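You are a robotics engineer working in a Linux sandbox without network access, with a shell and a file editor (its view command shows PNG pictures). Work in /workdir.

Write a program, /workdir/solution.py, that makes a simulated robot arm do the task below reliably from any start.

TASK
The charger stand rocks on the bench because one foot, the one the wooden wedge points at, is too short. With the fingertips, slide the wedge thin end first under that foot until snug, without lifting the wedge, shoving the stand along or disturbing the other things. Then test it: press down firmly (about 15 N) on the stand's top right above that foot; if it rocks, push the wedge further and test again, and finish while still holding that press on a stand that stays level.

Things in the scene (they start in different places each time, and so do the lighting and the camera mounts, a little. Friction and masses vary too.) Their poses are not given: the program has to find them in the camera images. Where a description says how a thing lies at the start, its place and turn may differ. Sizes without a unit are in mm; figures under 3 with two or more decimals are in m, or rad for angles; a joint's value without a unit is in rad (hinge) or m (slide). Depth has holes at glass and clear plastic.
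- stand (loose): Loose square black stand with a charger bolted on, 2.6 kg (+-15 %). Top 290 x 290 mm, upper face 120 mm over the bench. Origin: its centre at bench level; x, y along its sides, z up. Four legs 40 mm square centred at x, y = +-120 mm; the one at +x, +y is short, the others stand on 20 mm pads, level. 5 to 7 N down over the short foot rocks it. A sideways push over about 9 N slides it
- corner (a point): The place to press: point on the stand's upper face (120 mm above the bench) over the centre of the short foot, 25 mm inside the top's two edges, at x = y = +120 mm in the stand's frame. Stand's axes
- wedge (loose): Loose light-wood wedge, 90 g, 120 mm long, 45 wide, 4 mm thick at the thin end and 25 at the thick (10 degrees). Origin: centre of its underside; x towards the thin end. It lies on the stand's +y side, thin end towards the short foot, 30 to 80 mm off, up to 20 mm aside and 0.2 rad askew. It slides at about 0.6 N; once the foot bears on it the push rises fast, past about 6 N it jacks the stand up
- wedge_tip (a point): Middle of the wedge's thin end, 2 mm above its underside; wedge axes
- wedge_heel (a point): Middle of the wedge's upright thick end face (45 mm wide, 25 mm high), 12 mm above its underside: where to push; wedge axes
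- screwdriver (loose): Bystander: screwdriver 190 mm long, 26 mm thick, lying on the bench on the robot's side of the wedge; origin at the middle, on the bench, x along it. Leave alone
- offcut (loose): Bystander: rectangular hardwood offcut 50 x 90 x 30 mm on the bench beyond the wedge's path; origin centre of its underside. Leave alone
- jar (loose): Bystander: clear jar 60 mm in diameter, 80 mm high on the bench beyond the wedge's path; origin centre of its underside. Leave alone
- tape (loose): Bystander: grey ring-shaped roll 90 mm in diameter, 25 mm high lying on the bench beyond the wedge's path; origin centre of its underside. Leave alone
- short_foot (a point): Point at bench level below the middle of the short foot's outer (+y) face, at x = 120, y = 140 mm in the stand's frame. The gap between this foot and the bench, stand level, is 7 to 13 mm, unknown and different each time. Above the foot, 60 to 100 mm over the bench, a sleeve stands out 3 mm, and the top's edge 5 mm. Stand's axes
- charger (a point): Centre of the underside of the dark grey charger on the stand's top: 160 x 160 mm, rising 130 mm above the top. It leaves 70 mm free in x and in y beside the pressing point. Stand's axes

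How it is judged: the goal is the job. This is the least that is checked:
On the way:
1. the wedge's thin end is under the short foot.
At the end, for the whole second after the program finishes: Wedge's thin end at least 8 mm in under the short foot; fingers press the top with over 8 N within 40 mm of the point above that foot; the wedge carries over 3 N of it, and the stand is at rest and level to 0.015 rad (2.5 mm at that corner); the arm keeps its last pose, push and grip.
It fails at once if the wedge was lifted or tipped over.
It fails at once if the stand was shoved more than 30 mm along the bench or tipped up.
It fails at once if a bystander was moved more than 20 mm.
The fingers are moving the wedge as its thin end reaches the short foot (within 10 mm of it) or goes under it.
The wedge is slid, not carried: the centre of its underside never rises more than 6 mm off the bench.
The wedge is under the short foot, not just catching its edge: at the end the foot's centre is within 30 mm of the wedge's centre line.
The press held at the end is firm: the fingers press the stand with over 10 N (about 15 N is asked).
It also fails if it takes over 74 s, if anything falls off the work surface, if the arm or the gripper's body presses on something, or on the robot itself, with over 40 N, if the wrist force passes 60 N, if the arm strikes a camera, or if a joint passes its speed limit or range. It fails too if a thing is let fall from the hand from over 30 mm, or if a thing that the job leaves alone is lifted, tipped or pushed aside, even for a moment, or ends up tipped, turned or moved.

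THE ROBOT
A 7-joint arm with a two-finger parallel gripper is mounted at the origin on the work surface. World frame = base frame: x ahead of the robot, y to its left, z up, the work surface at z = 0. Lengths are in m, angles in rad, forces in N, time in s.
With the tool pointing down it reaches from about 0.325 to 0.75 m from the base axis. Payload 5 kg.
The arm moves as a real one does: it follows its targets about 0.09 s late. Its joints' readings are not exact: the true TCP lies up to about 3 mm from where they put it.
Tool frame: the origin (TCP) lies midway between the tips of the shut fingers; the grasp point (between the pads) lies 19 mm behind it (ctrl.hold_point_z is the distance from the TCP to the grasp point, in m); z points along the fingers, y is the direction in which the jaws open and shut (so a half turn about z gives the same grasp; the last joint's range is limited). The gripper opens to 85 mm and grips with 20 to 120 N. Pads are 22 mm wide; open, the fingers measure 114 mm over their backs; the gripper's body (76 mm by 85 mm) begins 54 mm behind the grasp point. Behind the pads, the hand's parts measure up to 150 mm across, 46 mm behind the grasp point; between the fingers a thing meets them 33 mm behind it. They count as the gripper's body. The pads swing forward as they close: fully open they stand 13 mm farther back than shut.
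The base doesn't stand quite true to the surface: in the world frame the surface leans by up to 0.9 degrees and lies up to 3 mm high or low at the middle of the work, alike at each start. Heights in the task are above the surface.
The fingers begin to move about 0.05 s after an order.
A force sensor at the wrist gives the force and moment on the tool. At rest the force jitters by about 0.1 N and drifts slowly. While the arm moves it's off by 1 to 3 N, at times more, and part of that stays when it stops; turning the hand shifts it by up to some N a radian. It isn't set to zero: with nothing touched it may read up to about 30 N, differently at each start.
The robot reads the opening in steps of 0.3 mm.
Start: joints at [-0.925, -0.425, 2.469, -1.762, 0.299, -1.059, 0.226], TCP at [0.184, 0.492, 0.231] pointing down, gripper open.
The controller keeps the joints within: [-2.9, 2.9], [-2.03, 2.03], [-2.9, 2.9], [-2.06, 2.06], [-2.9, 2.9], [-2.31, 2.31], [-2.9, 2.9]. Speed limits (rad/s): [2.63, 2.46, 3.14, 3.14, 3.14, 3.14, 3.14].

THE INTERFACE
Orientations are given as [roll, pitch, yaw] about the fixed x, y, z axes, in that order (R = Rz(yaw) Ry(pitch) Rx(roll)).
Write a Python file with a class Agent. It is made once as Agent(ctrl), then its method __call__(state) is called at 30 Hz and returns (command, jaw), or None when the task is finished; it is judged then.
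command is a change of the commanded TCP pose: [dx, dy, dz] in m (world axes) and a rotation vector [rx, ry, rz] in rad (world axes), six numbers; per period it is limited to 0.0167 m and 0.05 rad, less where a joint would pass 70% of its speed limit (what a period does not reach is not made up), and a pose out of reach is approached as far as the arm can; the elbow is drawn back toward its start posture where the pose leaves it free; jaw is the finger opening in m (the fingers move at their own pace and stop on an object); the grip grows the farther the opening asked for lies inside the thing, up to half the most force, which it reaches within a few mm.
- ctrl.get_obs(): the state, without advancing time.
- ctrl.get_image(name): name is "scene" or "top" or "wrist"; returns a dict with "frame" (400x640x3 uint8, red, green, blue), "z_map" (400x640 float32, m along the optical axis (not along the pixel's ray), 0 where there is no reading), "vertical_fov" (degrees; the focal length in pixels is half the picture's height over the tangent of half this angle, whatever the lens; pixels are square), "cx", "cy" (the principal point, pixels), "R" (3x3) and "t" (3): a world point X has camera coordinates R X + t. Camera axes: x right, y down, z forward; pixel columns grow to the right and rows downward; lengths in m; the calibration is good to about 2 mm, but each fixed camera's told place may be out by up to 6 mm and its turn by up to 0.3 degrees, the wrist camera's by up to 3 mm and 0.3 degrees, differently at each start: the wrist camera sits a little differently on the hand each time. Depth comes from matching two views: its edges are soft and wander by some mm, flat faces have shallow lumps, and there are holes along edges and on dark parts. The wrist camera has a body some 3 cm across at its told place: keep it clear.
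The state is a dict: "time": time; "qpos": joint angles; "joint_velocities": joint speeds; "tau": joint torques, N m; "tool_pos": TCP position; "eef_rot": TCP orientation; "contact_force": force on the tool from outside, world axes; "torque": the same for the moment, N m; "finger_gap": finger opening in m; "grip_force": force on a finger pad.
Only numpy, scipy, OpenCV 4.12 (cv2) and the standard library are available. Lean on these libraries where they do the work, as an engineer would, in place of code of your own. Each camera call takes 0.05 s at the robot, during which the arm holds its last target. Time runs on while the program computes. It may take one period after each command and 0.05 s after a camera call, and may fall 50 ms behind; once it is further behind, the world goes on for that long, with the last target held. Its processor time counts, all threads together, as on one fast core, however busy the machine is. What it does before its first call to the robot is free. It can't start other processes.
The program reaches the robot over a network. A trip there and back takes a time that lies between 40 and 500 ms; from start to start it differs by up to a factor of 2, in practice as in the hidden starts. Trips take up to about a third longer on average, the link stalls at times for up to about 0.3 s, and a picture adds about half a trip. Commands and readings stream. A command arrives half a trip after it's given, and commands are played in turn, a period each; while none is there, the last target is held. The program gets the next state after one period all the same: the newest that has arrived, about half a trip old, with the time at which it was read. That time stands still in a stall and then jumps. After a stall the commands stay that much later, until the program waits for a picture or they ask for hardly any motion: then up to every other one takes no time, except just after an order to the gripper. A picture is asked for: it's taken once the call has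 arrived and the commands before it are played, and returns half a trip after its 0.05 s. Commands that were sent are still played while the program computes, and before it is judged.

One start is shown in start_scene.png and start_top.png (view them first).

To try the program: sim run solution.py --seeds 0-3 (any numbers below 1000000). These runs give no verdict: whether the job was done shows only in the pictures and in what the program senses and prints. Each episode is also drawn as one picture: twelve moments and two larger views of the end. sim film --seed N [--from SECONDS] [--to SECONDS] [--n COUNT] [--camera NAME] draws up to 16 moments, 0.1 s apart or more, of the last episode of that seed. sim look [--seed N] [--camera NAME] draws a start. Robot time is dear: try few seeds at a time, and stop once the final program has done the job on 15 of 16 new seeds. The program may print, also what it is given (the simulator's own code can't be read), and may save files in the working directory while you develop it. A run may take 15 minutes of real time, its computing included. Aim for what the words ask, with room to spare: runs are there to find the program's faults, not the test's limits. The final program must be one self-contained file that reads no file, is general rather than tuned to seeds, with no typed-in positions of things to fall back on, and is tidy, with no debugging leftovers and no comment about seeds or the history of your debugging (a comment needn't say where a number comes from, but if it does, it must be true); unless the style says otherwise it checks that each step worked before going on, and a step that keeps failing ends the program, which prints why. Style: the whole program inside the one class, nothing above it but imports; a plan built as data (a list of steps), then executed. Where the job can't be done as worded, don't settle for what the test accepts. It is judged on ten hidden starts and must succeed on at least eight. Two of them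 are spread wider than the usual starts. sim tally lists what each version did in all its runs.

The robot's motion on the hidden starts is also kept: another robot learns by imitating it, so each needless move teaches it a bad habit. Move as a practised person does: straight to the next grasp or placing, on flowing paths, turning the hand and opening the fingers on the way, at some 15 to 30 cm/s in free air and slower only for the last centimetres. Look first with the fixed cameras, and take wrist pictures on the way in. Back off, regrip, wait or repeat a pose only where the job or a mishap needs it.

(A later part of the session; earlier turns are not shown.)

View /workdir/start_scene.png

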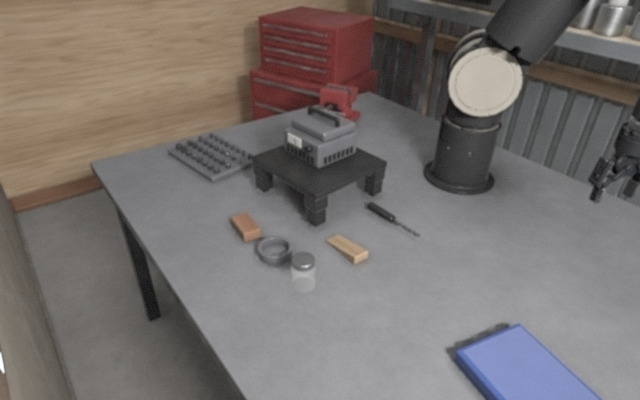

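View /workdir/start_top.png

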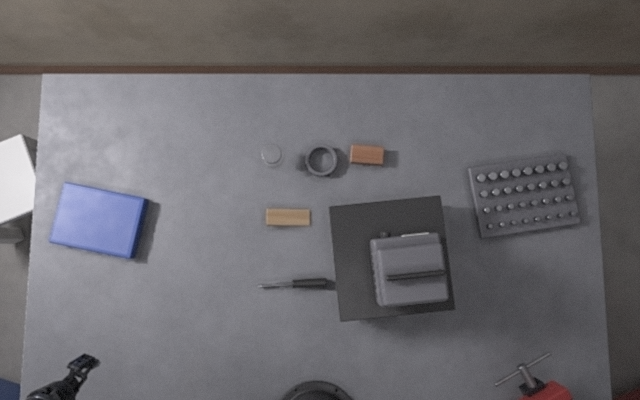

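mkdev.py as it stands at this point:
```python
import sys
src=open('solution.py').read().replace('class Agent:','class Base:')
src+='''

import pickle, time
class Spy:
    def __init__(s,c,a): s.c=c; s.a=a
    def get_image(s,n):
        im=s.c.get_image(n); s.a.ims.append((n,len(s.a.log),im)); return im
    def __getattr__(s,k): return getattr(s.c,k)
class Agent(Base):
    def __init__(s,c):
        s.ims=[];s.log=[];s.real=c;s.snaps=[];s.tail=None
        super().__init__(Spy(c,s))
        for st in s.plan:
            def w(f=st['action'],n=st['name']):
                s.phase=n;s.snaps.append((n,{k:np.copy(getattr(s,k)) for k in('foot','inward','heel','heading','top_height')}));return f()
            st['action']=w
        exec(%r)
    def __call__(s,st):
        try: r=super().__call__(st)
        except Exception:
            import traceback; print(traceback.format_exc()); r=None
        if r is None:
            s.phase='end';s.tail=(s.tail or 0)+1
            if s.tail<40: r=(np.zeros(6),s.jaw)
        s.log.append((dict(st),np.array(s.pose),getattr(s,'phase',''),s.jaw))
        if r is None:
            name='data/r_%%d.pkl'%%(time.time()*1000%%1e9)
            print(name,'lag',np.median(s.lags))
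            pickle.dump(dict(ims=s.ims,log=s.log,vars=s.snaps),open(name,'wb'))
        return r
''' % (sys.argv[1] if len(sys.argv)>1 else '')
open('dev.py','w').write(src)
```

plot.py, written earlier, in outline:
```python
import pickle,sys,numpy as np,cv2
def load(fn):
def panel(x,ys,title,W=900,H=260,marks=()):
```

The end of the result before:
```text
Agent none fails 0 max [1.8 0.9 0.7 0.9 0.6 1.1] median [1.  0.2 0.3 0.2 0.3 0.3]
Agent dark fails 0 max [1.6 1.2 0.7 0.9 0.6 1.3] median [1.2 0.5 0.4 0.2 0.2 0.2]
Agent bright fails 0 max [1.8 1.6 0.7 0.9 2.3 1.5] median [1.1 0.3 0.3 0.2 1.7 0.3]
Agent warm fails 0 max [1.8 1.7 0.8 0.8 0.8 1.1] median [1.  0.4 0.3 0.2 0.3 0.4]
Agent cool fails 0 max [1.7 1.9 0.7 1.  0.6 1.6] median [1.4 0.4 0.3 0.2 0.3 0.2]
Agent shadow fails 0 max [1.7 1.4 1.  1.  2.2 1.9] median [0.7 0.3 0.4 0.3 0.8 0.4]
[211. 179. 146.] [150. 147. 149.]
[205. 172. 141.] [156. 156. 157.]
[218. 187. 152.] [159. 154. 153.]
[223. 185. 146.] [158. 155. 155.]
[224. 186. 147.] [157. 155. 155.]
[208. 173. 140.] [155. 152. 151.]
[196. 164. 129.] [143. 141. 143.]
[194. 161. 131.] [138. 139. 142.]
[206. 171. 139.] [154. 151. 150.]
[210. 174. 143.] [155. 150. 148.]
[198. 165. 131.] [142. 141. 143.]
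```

```bash
cd /workdir; sed -n 1,260p solution.py; awk 'length>120' solution.py
```

```bash
cd /workdir; sim run solution.py --seeds 100-103
```

```text
import cv2
import numpy as np
from scipy.interpolate import BSpline, CubicHermiteSpline
from scipy.optimize import least_squares, lsq_linear


class Agent:
    """Slides a wedge under the stand's short foot, then tests the stand with a held press.

    The hand points down throughout, so a pose is (x, y, z, yaw). Two slightly parted fingertips
    push the wedge's heel, which lets them steer it; the wrist camera trails behind them.
    Units are m, rad, N and s.
    """

    DT = 1 / 30
    UP = np.array([0.0, 0.0, 1.0])
    MAX_TRIES = 3

    STAND_HALF, STAND_HEIGHT = 0.145, 0.120
    FOOT_CENTRE, FOOT_HALF = 0.120, 0.020
    WEDGE_LENGTH, WEDGE_WIDTH, WEDGE_THIN, WEDGE_THICK = 0.120, 0.045, 0.004, 0.025

    PAD_HALF = 0.011
    JAW_OPEN, JAW_PUSH, JAW_SHUT = 0.085, 0.027, 0.0
    FINGER_DROP = 0.1245    # the lowest tenth of the open fingers' depth points begins this far below the camera
    TRAVEL_SPEED, SLIDE_SPEED, SNUG_SPEED, ACCELERATION = 0.27, 0.05, 0.010, 0.5
    KNOCK_FORCE = 20.0

    PUSH_HEIGHT = 0.010     # fingertips over the bench
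    MAX_SLIP = 0.38         # how far either end of the wedge may be steered off its axis
    FREE_DEPTH = 0.010      # the thin end goes this far under even the lowest foot untouched
    MAX_DEPTH = 0.065       # by here even the highest foot bears on the wedge
    SNUG_FORCE = 2.5

    PRESS_FORCE, PRESS_TOLERANCE, TOUCH_FORCE = 15.0, 1.5, 3.0
    STIFFNESS = 26e3        # N per m of commanded travel against the supported stand
    PRESS_GAIN = 1.5e-4     # m/s per N of force error
    TOUCH_MARGIN = 0.0015   # allowance for error in the seen height of the top
    ROCK_TRAVEL = 0.0008    # the corner sinking farther than this under the press is rocking

    class Failed(Exception):
        """A step's check did not pass."""

    def __init__(self, ctrl):
        cv2.setNumThreads(1)
        self.ctrl = ctrl
        self.plan = [
            {"name": "look", "action": self.look, "on_failure": "look"},
            {"name": "approach", "action": self.approach, "on_failure": None},
            {"name": "sight wedge", "action": self.sight_wedge, "on_failure": "sight wedge"},
            {"name": "slide wedge", "action": self.slide_wedge, "on_failure": "go to corner"},
            {"name": "go to corner", "action": self.go_to_corner, "on_failure": None},
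            {"name": "sight corner", "action": self.sight_corner, "on_failure": "sight corner"},
            {"name": "check depth", "action": self.check_depth, "on_failure": "slide wedge"},
            {"name": "check seating", "action": self.check_seating, "on_failure": None},
            {"name": "press", "action": self.press, "on_failure": "slide wedge"},
        ]
        self.state = None
        self.stale = 0                          # periods since the last new reading
        self.pose = None                        # commanded hand pose
        self.jaw = self.JAW_OPEN
        self.sent = []                          # commanded positions, one per period
        self.lags = []                          # periods from a command to its effect being read
        self.foot = self.inward = None          # bench point under the short foot; heading into the stand
        self.heel = self.heading = None         # bench point under the wedge's heel; heading of its thin end
        self.top_height = self.jacked = None    # z of the top at the corner; its rise over level
        self.camera_rise = None                 # how far the wrist camera sits above its told place
        self.pushes = 0
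        self.commands = self.execute()

    def __call__(self, state):
        self.stale = self.stale + 1 if self.state and state["time"] <= self.state["time"] else 0
        self.state = state
        return next(self.commands, None)

    def execute(self):
        """Runs the plan. Steps that move are generators of commands; the others return None."""
        self.pose = np.r_[self.state["tool_pos"], self.state["eef_rot"][2]]
        names = [step["name"] for step in self.plan]
        failures = dict.fromkeys(names, 0)
        index = 0
        while index < len(self.plan):
            step = self.plan[index]
            try:
                yield from step["action"]() or ()
                index += 1
            except self.Failed as reason:
                failures[step["name"]] += 1
                print(f"Step '{step['name']}' failed: {reason}.")
                if step["on_failure"] is None or failures[step["name"]] >= self.MAX_TRIES:
                    print("Giving up.")
                    return
                index = names.index(step["on_failure"])

    # Steps

    def look(self):
        """Finds the stand, and the wedge that points at one of its feet, from above."""
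        image = self.ctrl.get_image("top")
        cloud = self.cloud(image)
        centre, stand_yaw = self.find_stand(image, cloud, self.fit_bench(cloud))
        candidates = []
        for outline in self.wood_outlines(image):
            flat = self.unproject(image, outline, self.WEDGE_THICK / 2)
            middle, size, angle = cv2.minAreaRect(flat[:, :2].astype(np.float32))
            middle = np.r_[middle, 0.0]
            heading = np.radians(angle) + (np.pi / 2 if size[1] > size[0] else 0.0)
            if self.axes(heading)[0] @ (centre - middle) < 0:
                heading += np.pi
            inward = stand_yaw + np.round((heading - stand_yaw) / (np.pi / 2)) * np.pi / 2
            ahead, left = self.axes(inward)
            foot = centre + self.FOOT_CENTRE * (left - ahead)
            aside = abs((foot - middle) @ left)
            if aside < 0.07 and 0.05 < (foot - middle) @ ahead < 0.25 and 0.08 < max(size) < 0.15:
                heel = middle - self.WEDGE_LENGTH / 2 * self.axes(heading)[0]
                mismatch = aside + 3 * abs(max(size) - self.WEDGE_LENGTH)
                candidates.append((mismatch, outline, foot, inward, heel, heading))
        if not candidates:
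            raise self.Failed("no wedge points at a foot of the stand")
        _, outline, self.foot, self.inward, heel, heading = min(candidates, key=lambda c: c[0])
        self.heel, self.heading = self.fit_wedge(image, outline, heel, heading)

    def approach(self):
        """Goes over the heel, where the wrist camera sees the whole wedge between the open fingers."""
        path = self.curve(self.behind(self.heel, self.heading, back=0.015, up=0.12))
        yield from self.travel(path, self.JAW_OPEN)

    def sight_wedge(self):
        """Refines the wedge's pose. The top camera's error is common to both, so the stand shifts with it."""
        image = self.ctrl.get_image("wrist")
        self.camera_rise = self.measure_camera_rise(image)
        image = self.corrected(image)
        heel, heading = self.relocate_wedge(image, self.fit_bench(self.cloud(image)))
        if np.linalg.norm(heel - self.heel) > 0.03:
            raise self.Failed("the wrist and top cameras disagree about the wedge")
        self.foot = self.foot + heel - self.heel
        self.heel, self.heading = heel, heading

    def slide_wedge(self):
        """Comes down behind the heel, steers the wedge under the foot and eases it in until the foot bears."""
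        self.jaw = self.JAW_PUSH
        snug_force = self.SNUG_FORCE + self.pushes
        self.pushes += 1
        waypoints = [self.behind(self.heel, self.heading, back=0.022, up=0.04),
                     self.behind(self.heel, self.heading, back=0.022),
                     self.behind(self.heel, self.heading, back=0.005)]
        if self.pushes > 1:
            waypoints[:1] = [self.over_corner(up=0.045, back=0.005),
                             self.behind(self.heel, self.heading, back=0.01, up=self.STAND_HEIGHT + 0.03)]
        path = np.vstack([self.curve(*waypoints), *(self.behind(*wedge) for wedge in self.steer())])
        speeds = np.interp(path[:, 2] - path[-1, 2], [0.003, 0.06], [self.SLIDE_SPEED, self.TRAVEL_SPEED])
        speeds[[self.may_bear(pose) for pose in path]] = self.SNUG_SPEED
        poses = list(self.timed(path, speeds, end_speed=self.SNUG_SPEED))
        ahead = -self.axes(path[-1, 3])[0]
        loads, snug = [], False
        while not snug and (poses or self.seating(*self.pushed_wedge(self.pose))[0] < self.MAX_DEPTH):
            yield self.command(poses.pop(0)) if poses else self.creep(self.SNUG_SPEED * ahead)
            loads.append(-self.state["contact_force"] @ ahead)
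            load = np.mean(loads[-3:]) - np.median(loads[-45:])
            at_heel = self.state["tool_pos"][2] < path[-1, 2] + 0.005
            # The force reading is rougher at speed, where the foot is not expected anyway.
            snug = at_heel and load > (snug_force if self.may_bear(self.pose) else 2 * snug_force)
        self.heel, self.heading = self.pushed_wedge(self.pose)
        if not snug:
            raise self.Failed("the foot never bore on the wedge")

    def go_to_corner(self):
        """Draws clear of the heel and swings up over the top's edge, to where the camera sees corner and heel."""
        path = self.curve(self.behind(self.heel, self.heading, back=0.016),
                          self.behind(self.heel, self.heading, back=0.005, up=self.STAND_HEIGHT + 0.04),
                          self.over_corner(up=0.045, back=0.03),
                          self.over_corner(up=0.02, back=0.01))
        yield from self.travel(path, self.JAW_SHUT)

    def sight_corner(self):
        """Measures the top's corner and the wedge beneath it in one wrist picture."""
        image = self.corrected(self.ctrl.get_image("wrist"))
        cloud = self.cloud(image)
        bench = self.fit_bench(cloud)
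        ahead, left = self.axes(self.inward)
        along, across, up = ((cloud.reshape(-1, 3) - self.foot) @ np.array([ahead, left, self.UP]).T).T
        near = (np.abs(up - self.STAND_HEIGHT) < 0.008) & (np.abs(along) < 0.05) & (np.abs(across) < 0.05)
        if near.sum() < 500:
            raise self.Failed("the stand's corner is not in view")
        height = np.median(up[near])
        near &= np.abs(up - height) < 0.003
        inset = self.STAND_HALF - self.FOOT_CENTRE
        self.top_height = self.foot[2] + height
        self.foot = (self.foot + (np.percentile(along[near], 1) + inset) * ahead
                     + (np.percentile(across[near], 99) - inset) * left)
        self.foot[2] = bench @ [*self.foot[:2], 1.0]
        self.jacked = self.top_height - self.foot[2] - self.STAND_HEIGHT
        try:
            self.heel, self.heading = self.relocate_wedge(image, bench)
        except self.Failed as reason:
            print(f"Taking the wedge to be where the fingers left it: {reason}.")

    def check_depth(self):
        if self.seating(self.heel, self.heading)[0] < self.FREE_DEPTH:
            raise self.Failed("the thin end is not under the foot")

    def check_seating(self):
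        """Checks for the faults that pushing further cannot mend."""
        depth, aside = self.seating(self.heel, self.heading)
        print(f"The wedge is {depth * 1e3:.0f} mm under the foot and {aside * 1e3:.0f} mm off its centre; "
              f"the corner stands {self.jacked * 1e3:.1f} mm over level.")
        if abs(aside) > 0.03:
            raise self.Failed("the wedge only catches the foot's edge")
        if self.jacked > 0.0035:
            raise self.Failed("the wedge has jacked the stand up")

    def press(self):
        """Presses the corner until the force holds steady, watching that the corner does not sink."""
        lag = int(np.percentile(self.lags, 20)) + 1     # the longer ones come from stalls
        # Contact is so stiff that the travel still on its way when it is felt makes up the whole press.
        touch_speed = 1.1 * self.PRESS_FORCE / self.STIFFNESS / (lag * self.DT)
        idle = yield from self.settle_over_corner(touch_speed)
        touched_at, steady = None, 0
        for _ in range(round(15 / self.DT)):
            force = self.state["contact_force"][2] - np.median(idle[-30:])
            height = self.state["tool_pos"][2]
            if force < self.TOUCH_FORCE:
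                touched_at, steady = None, 0
                idle.append(self.state["contact_force"][2])
                if height < self.top_height - 0.008:
                    break
                yield self.creep(-touch_speed * self.UP)
                continue
            if touched_at is None:
                touched_at = height
            if touched_at - height > self.ROCK_TRAVEL:
                raise self.Failed("the stand rocks")
            pending = (self.sent[-lag][2] - self.pose[2]) * self.STIFFNESS
            error = self.PRESS_FORCE - force - pending
            steady = steady + 1 if max(abs(error), abs(self.PRESS_FORCE - force)) < self.PRESS_TOLERANCE else 0
            if steady > lag:
                print(f"Holding {force:.1f} N; the corner gave {(touched_at - height) * 1e3:.2f} mm.")
                return
            yield self.creep(-min(touch_speed, self.PRESS_GAIN * error) * self.UP)
        raise self.Failed("no steady press on the top")

    def settle_over_corner(self, end_speed):
        """Tapers down to just over the top, so that the arm does not overshoot. Returns the idle force readings."""
        end = self.hand(np.r_[self.foot[:2], self.top_height + self.TOUCH_MARGIN], self.inward)
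        path = self.curve(end + [0, 0, 0.008, 0], end)
        speeds = np.minimum(end_speed + (path[:, 2] - end[2]) / 0.2, self.SLIDE_SPEED)
        idle = []
        for pose in self.timed(path, speeds, end_speed):
            idle.append(self.state["contact_force"][2])
            yield self.command(pose)
        return idle

    # Geometry

    @staticmethod
    def axes(yaw):
        """Unit vectors ahead and to the left for a heading."""
        return np.array([np.cos(yaw), np.sin(yaw), 0.0]), np.array([-np.sin(yaw), np.cos(yaw), 0.0])

    @staticmethod
```

```text
seed 100: ran (18.34 s)
  peaks (forces smoothed over 0.04 s; joint_speed as a share of its limit): {'wrist_N': 15.71, 'joint_speed': 0.28}
  printed:
    The wedge is 52 mm under the foot and -2 mm off its centre; the corner stands -0.2 mm over level.
    Holding 14.2 N; the corner gave 0.15 mm.
seed 101: ran (15.27 s)
  peaks (forces smoothed over 0.04 s; joint_speed as a share of its limit): {'wrist_N': 17.32, 'joint_speed': 0.27}
  printed:
    The wedge is 29 mm under the foot and -1 mm off its centre; the corner stands 0.2 mm over level.
    Holding 15.4 N; the corner gave 0.14 mm.
seed 102: ran (15.42 s)
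  peaks (forces smoothed over 0.04 s; joint_speed as a share of its limit): {'wrist_N': 15.89, 'joint_speed': 0.28}
  printed:
    The wedge is 42 mm under the foot and -1 mm off its centre; the corner stands -0.2 mm over level.
    Holding 14.5 N; the corner gave 0.13 mm.
seed 103: ran (35.1 s)
  peaks (forces smoothed over 0.04 s; joint_speed as a share of its limit): {'wrist_N': 9.27, 'joint_speed': 0.78}
  printed:
    Step 'slide wedge' failed: the foot never bore on the wedge.
    The wedge is 44 mm under the foot and 10 mm off its centre; the corner stands -0.2 mm over level.
    Step 'press' failed: the stand rocks.
    Step 'slide wedge' failed: the foot never bore on the wedge.
    The wedge is 43 mm under the foot and 10 mm off its centre; the corner stands -0.2 mm over level.
    Step 'press' failed: the stand rocks.
    Step 'slide wedge' failed: the foot never bore on the wedge.
    Giving up.
seed 100 drawn, picture: /workdir/pics/film_23_100.png
seed 101 drawn, picture: /workdir/pics/film_23_101.png
seed 102 drawn, picture: /workdir/pics/film_23_102.png
seed 103 drawn, picture: /workdir/pics/film_23_103.png
4 run
```

View /workdir/pics/film_23_103.png

```bash
cd /workdir; python3 mkdev.py "type(s).MAX_TRIES=1"; sim run dev.py --seeds 103; python3 plot.py data/r_*; python3 - <<'E'
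from plot import *
import glob
np.set_printoptions(precision=3,suppress=True,linewidth=170)
o=load(glob.glob('data/r_*')[0])
for i in range(0,len(o['time']),6): print(round(o['time'][i],2),o['ph'][i][:5],o['cmd'][i],o['tool_pos'][i],o['eef_rot'][i],o['qpos'][i],np.abs(o['joint_velocities'][i]).max().round(2))
E
```

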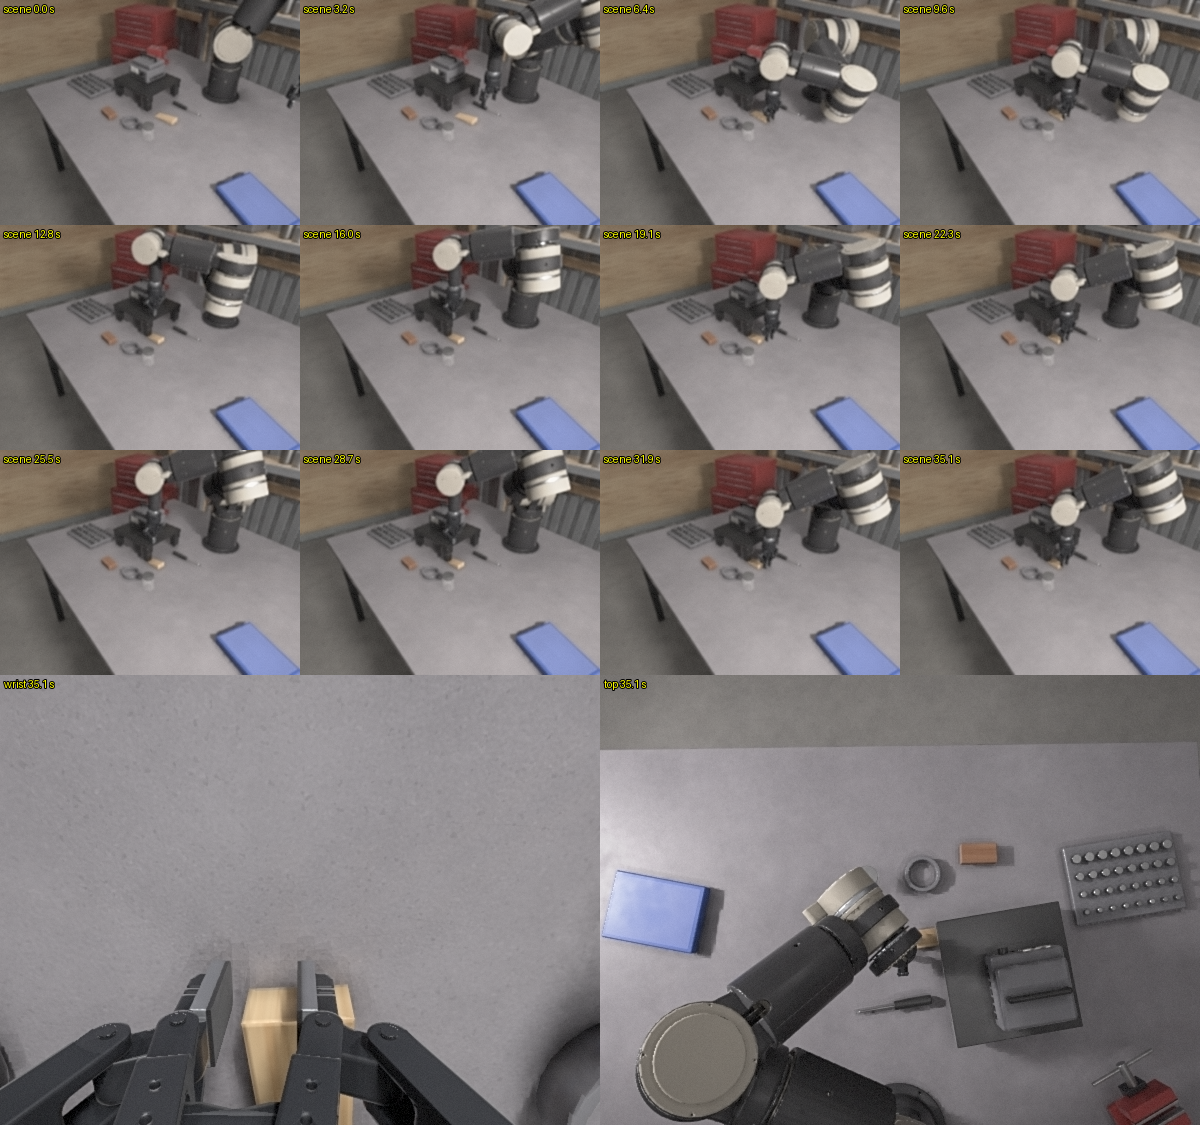

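```text
seed 103: ran (13.95 s)
  peaks (forces smoothed over 0.04 s; joint_speed as a share of its limit): {'wrist_N': 1.18, 'joint_speed': 0.78}
  printed:
    Step 'slide wedge' failed: the foot never bore on the wedge.
    Giving up.
    data/r_215402578.pkl lag 11.0
seed 103 drawn, picture: /workdir/pics/film_24_103.png
1 run
0.0 appro [0.184 0.491 0.231 1.213] [0.184 0.491 0.231] [3.141 0.001 1.213] [-0.925 -0.425  2.47  -1.763  0.299 -1.059  0.226] 0.0
0.44 appro [0.191 0.481 0.228 1.229] [0.184 0.491 0.231] [3.141 0.001 1.213] [-0.925 -0.425  2.47  -1.763  0.299 -1.059  0.226] 0.0
0.62 appro [0.208 0.454 0.222 1.27 ] [0.185 0.489 0.23 ] [3.14  0.002 1.219] [-0.925 -0.422  2.47  -1.772  0.296 -1.054  0.219] 0.16
0.84 appro [0.234 0.413 0.211 1.332] [0.198 0.468 0.224] [3.139 0.002 1.25 ] [-0.928 -0.383  2.467 -1.836  0.275 -1.021  0.177] 0.41
1.02 appro [0.261 0.369 0.2   1.398] [0.217 0.437 0.217] [3.141 0.001 1.298] [-0.939 -0.323  2.461 -1.927  0.243 -0.975  0.112] 0.57
1.24 appro [0.289 0.325 0.189 1.465] [0.246 0.391 0.206] [-3.135 -0.001  1.372] [-0.967 -0.241  2.448 -2.047  0.201 -0.916  0.001] 1.07
1.43 appro [0.316 0.282 0.178 1.531] [0.263 0.363 0.2  ] [-3.105 -0.011  1.397] [-0.906 -0.353  2.172 -2.063  0.418 -0.91  -0.366] 2.16
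1.64 appro [0.344 0.238 0.167 1.597] [0.283 0.325 0.185] [-3.137  0.023  1.473] [-0.956 -0.61   1.985 -2.063  0.69  -0.958 -0.823] 2.18
1.82 appro [0.372 0.194 0.156 1.663] [0.309 0.285 0.176] [-3.133  0.019  1.521] [-1.09  -0.8    1.861 -2.063  0.908 -1.049 -1.223] 2.09
2.04 appro [0.399 0.15  0.144 1.729] [0.342 0.235 0.164] [-3.138  0.027  1.587] [-1.274 -1.011  1.753 -2.063  1.098 -1.176 -1.628] 1.59
2.24 appro [0.421 0.116 0.136 1.782] [0.371 0.188 0.152] [-3.139  0.038  1.649] [-1.429 -1.114  1.722 -2.063  1.182 -1.227 -1.893] 1.03
2.44 appro [0.433 0.097 0.131 1.81 ] [0.394 0.149 0.142] [-3.133  0.027  1.708] [-1.551 -1.095  1.77  -2.062  1.189 -1.185 -2.052] 0.59
2.62 appro [0.435 0.094 0.13  1.815] [0.409 0.128 0.137] [-3.135  0.013  1.743] [-1.623 -1.067  1.807 -2.054  1.183 -1.152 -2.132] 0.3
3.18 slide [0.435 0.093 0.123 1.814] [0.417 0.116 0.133] [-3.134  0.021  1.773] [-1.658 -1.069  1.828 -2.044  1.18  -1.134 -2.176] 0.0
3.38 slide [0.435 0.093 0.097 1.808] [0.418 0.116 0.132] [-3.135  0.019  1.775] [-1.659 -1.07   1.829 -2.044  1.183 -1.134 -2.18 ] 0.12
3.58 slide [0.434 0.091 0.054 1.8  ] [0.418 0.118 0.119] [-3.138  0.011  1.771] [-1.675 -1.107  1.841 -2.052  1.238 -1.135 -2.217] 0.51
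3.79 slide [0.435 0.087 0.025 1.796] [0.416 0.126 0.085] [-3.139 -0.015  1.763] [-1.722 -1.302  1.793 -2.06   1.438 -1.265 -2.355] 1.57
3.99 slide [0.436 0.082 0.012 1.795] [0.417 0.107 0.041] [-3.13   0.031  1.75 ] [-1.785 -1.665  1.643 -2.062  1.659 -1.535 -2.459] 1.63
4.18 slide [0.438 0.073 0.008 1.795] [0.415 0.093 0.015] [-3.12   0.054  1.749] [-1.826 -1.86   1.557 -2.062  1.77  -1.689 -2.481] 0.51
4.38 slide [0.442 0.065 0.008 1.788] [0.418 0.096 0.011] [-3.129  0.031  1.75 ] [-1.853 -1.906  1.519 -2.062  1.817 -1.754 -2.492] 0.18
4.59 slide [0.448 0.056 0.008 1.779] [0.422 0.09  0.013] [-3.134  0.02   1.746] [-1.879 -1.907  1.508 -2.062  1.825 -1.768 -2.51 ] 0.12
4.79 slide [0.453 0.048 0.008 1.769] [0.428 0.084 0.014] [-3.136  0.015  1.739] [-1.903 -1.9    1.507 -2.049  1.825 -1.766 -2.514] 0.12
4.99 slide [0.459 0.04  0.008 1.759] [0.433 0.075 0.013] [-3.135  0.018  1.729] [-1.927 -1.9    1.506 -2.036  1.825 -1.761 -2.516] 0.12
5.19 slide [0.464 0.032 0.008 1.75 ] [0.439 0.066 0.013] [-3.134  0.02   1.72 ] [-1.951 -1.899  1.506 -2.023  1.824 -1.757 -2.518] 0.12
5.39 slide [0.469 0.023 0.008 1.74 ] [0.444 0.058 0.013] [-3.134  0.019  1.71 ] [-1.974 -1.894  1.505 -2.011  1.823 -1.752 -2.52 ] 0.11
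5.58 slide [0.471 0.02  0.008 1.737] [0.449 0.05  0.013] [-3.134  0.019  1.701] [-1.996 -1.891  1.504 -1.998  1.822 -1.748 -2.521] 0.12
5.61 slide [0.472 0.019 0.008 1.737] [0.45  0.049 0.013] [-3.134  0.02   1.7  ] [-1.999 -1.891  1.504 -1.996  1.822 -1.747 -2.521] 0.12
5.98 slide [0.472 0.017 0.008 1.737] [0.454 0.042 0.013] [-3.134  0.019  1.691] [-2.02  -1.888  1.504 -1.985  1.821 -1.744 -2.522] 0.01
6.18 slide [0.472 0.015 0.008 1.737] [0.454 0.042 0.013] [-3.134  0.019  1.694] [-2.02  -1.888  1.504 -1.985  1.821 -1.744 -2.525] 0.01
6.38 slide [0.472 0.013 0.008 1.737] [0.454 0.04  0.013] [-3.134  0.02   1.693] [-2.025 -1.888  1.504 -1.984  1.821 -1.743 -2.528] 0.03
6.58 slide [0.473 0.011 0.008 1.737] [0.455 0.037 0.013] [-3.134  0.02   1.692] [-2.03  -1.888  1.504 -1.984  1.821 -1.743 -2.533] 0.02
6.79 slide [0.473 0.009 0.008 1.737] [0.455 0.035 0.013] [-3.134  0.02   1.692] [-2.035 -1.888  1.504 -1.983  1.821 -1.742 -2.537] 0.02
6.97 slide [0.473 0.007 0.008 1.737] [0.455 0.033 0.013] [-3.134  0.02   1.692] [-2.039 -1.887  1.504 -1.983  1.82  -1.742 -2.54 ] 0.02
7.18 slide [0.474 0.005 0.008 1.737] [0.456 0.031 0.013] [-3.134  0.02   1.692] [-2.043 -1.887  1.504 -1.982  1.82  -1.742 -2.544] 0.02
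7.39 slide [0.474 0.003 0.008 1.737] [0.456 0.029 0.013] [-3.134  0.02   1.692] [-2.048 -1.886  1.505 -1.982  1.82  -1.741 -2.549] 0.02
7.58 slide [0.474 0.001 0.008 1.737] [0.456 0.027 0.013] [-3.134  0.02   1.692] [-2.052 -1.886  1.505 -1.981  1.82  -1.741 -2.552] 0.02
7.78 slide [ 0.475 -0.001  0.008  1.737] [0.457 0.025 0.013] [-3.134  0.02   1.692] [-2.057 -1.886  1.505 -1.981  1.82  -1.74  -2.557] 0.02
7.98 slide [ 0.475 -0.003  0.008  1.737] [0.457 0.023 0.013] [-3.134  0.02   1.692] [-2.061 -1.885  1.505 -1.98   1.82  -1.74  -2.56 ] 0.02
8.17 slide [ 0.475 -0.004  0.008  1.737] [0.457 0.021 0.013] [-3.134  0.02   1.692] [-2.066 -1.885  1.505 -1.979  1.82  -1.739 -2.564] 0.02
8.39 slide [ 0.476 -0.006  0.008  1.737] [0.458 0.019 0.013] [-3.134  0.02   1.692] [-2.071 -1.885  1.505 -1.979  1.82  -1.739 -2.568] 0.02
8.57 slide [ 0.476 -0.008  0.008  1.737] [0.458 0.017 0.013] [-3.134  0.02   1.692] [-2.074 -1.885  1.505 -1.978  1.82  -1.739 -2.572] 0.02
8.78 slide [ 0.476 -0.01   0.008  1.737] [0.458 0.015 0.013] [-3.134  0.02   1.692] [-2.079 -1.884  1.506 -1.977  1.82  -1.738 -2.576] 0.02
8.98 slide [ 0.477 -0.012  0.008  1.737] [0.459 0.013 0.013] [-3.134  0.02   1.692] [-2.084 -1.884  1.506 -1.977  1.82  -1.738 -2.58 ] 0.02
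9.19 slide [ 0.477 -0.014  0.008  1.737] [0.459 0.011 0.013] [-3.134  0.02   1.692] [-2.089 -1.884  1.506 -1.976  1.819 -1.737 -2.584] 0.02
9.38 slide [ 0.477 -0.016  0.008  1.737] [0.459 0.009 0.013] [-3.134  0.02   1.692] [-2.093 -1.883  1.506 -1.975  1.819 -1.737 -2.587] 0.02
9.59 slide [ 0.478 -0.018  0.008  1.737] [0.46  0.007 0.013] [-3.134  0.02   1.692] [-2.098 -1.883  1.506 -1.974  1.819 -1.736 -2.591] 0.02
9.78 slide [ 0.478 -0.02   0.008  1.737] [0.46  0.005 0.013] [-3.134  0.02   1.692] [-2.102 -1.883  1.506 -1.973  1.819 -1.736 -2.595] 0.03
9.98 slide [ 0.478 -0.022  0.008  1.737] [0.46  0.004 0.013] [-3.134  0.02   1.692] [-2.106 -1.882  1.506 -1.972  1.819 -1.735 -2.598] 0.02
10.18 slide [ 0.479 -0.024  0.008  1.737] [0.461 0.001 0.013] [-3.134  0.02   1.692] [-2.111 -1.882  1.506 -1.971  1.819 -1.735 -2.602] 0.02
10.39 slide [ 0.479 -0.026  0.008  1.737] [ 0.461 -0.001  0.013] [-3.134  0.02   1.692] [-2.116 -1.882  1.506 -1.97   1.819 -1.734 -2.606] 0.02
10.59 slide [ 0.479 -0.028  0.008  1.737] [ 0.461 -0.003  0.013] [-3.134  0.02   1.692] [-2.12  -1.881  1.506 -1.969  1.819 -1.734 -2.609] 0.02
10.79 slide [ 0.48  -0.03   0.008  1.737] [ 0.462 -0.005  0.013] [-3.134  0.02   1.692] [-2.125 -1.881  1.506 -1.968  1.819 -1.733 -2.613] 0.03
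10.99 slide [ 0.48  -0.032  0.008  1.737] [ 0.462 -0.007  0.013] [-3.134  0.02   1.692] [-2.129 -1.881  1.506 -1.967  1.819 -1.733 -2.617] 0.02
11.19 end [ 0.48  -0.033  0.008  1.737] [ 0.462 -0.008  0.013] [-3.134  0.02   1.692] [-2.134 -1.88   1.506 -1.966  1.819 -1.732 -2.62 ] 0.02
11.38 end [ 0.48  -0.033  0.008  1.737] [ 0.463 -0.01   0.013] [-3.134  0.02   1.692] [-2.138 -1.88   1.506 -1.965  1.818 -1.732 -2.623] 0.02
11.58 end [ 0.48  -0.033  0.008  1.737] [ 0.463 -0.012  0.013] [-3.134  0.02   1.692] [-2.141 -1.88   1.506 -1.965  1.818 -1.731 -2.625] 0.0
11.78 end [ 0.48  -0.033  0.008  1.737] [ 0.463 -0.012  0.013] [-3.134  0.02   1.692] [-2.141 -1.88   1.506 -1.964  1.818 -1.731 -2.626] 0.0
11.98 end [ 0.48  -0.033  0.008  1.737] [ 0.463 -0.012  0.013] [-3.134  0.02   1.692] [-2.141 -1.88   1.506 -1.965  1.818 -1.731 -2.626] 0.0
12.18 end [ 0.48  -0.033  0.008  1.737] [ 0.463 -0.012  0.013] [-3.134  0.02   1.692] [-2.141 -1.88   1.506 -1.965  1.818 -1.731 -2.626] 0.0
12.38 end [ 0.48  -0.033  0.008  1.737] [ 0.463 -0.012  0.013] [-3.134  0.02   1.692] [-2.141 -1.88   1.506 -1.965  1.818 -1.731 -2.626] 0.0
```

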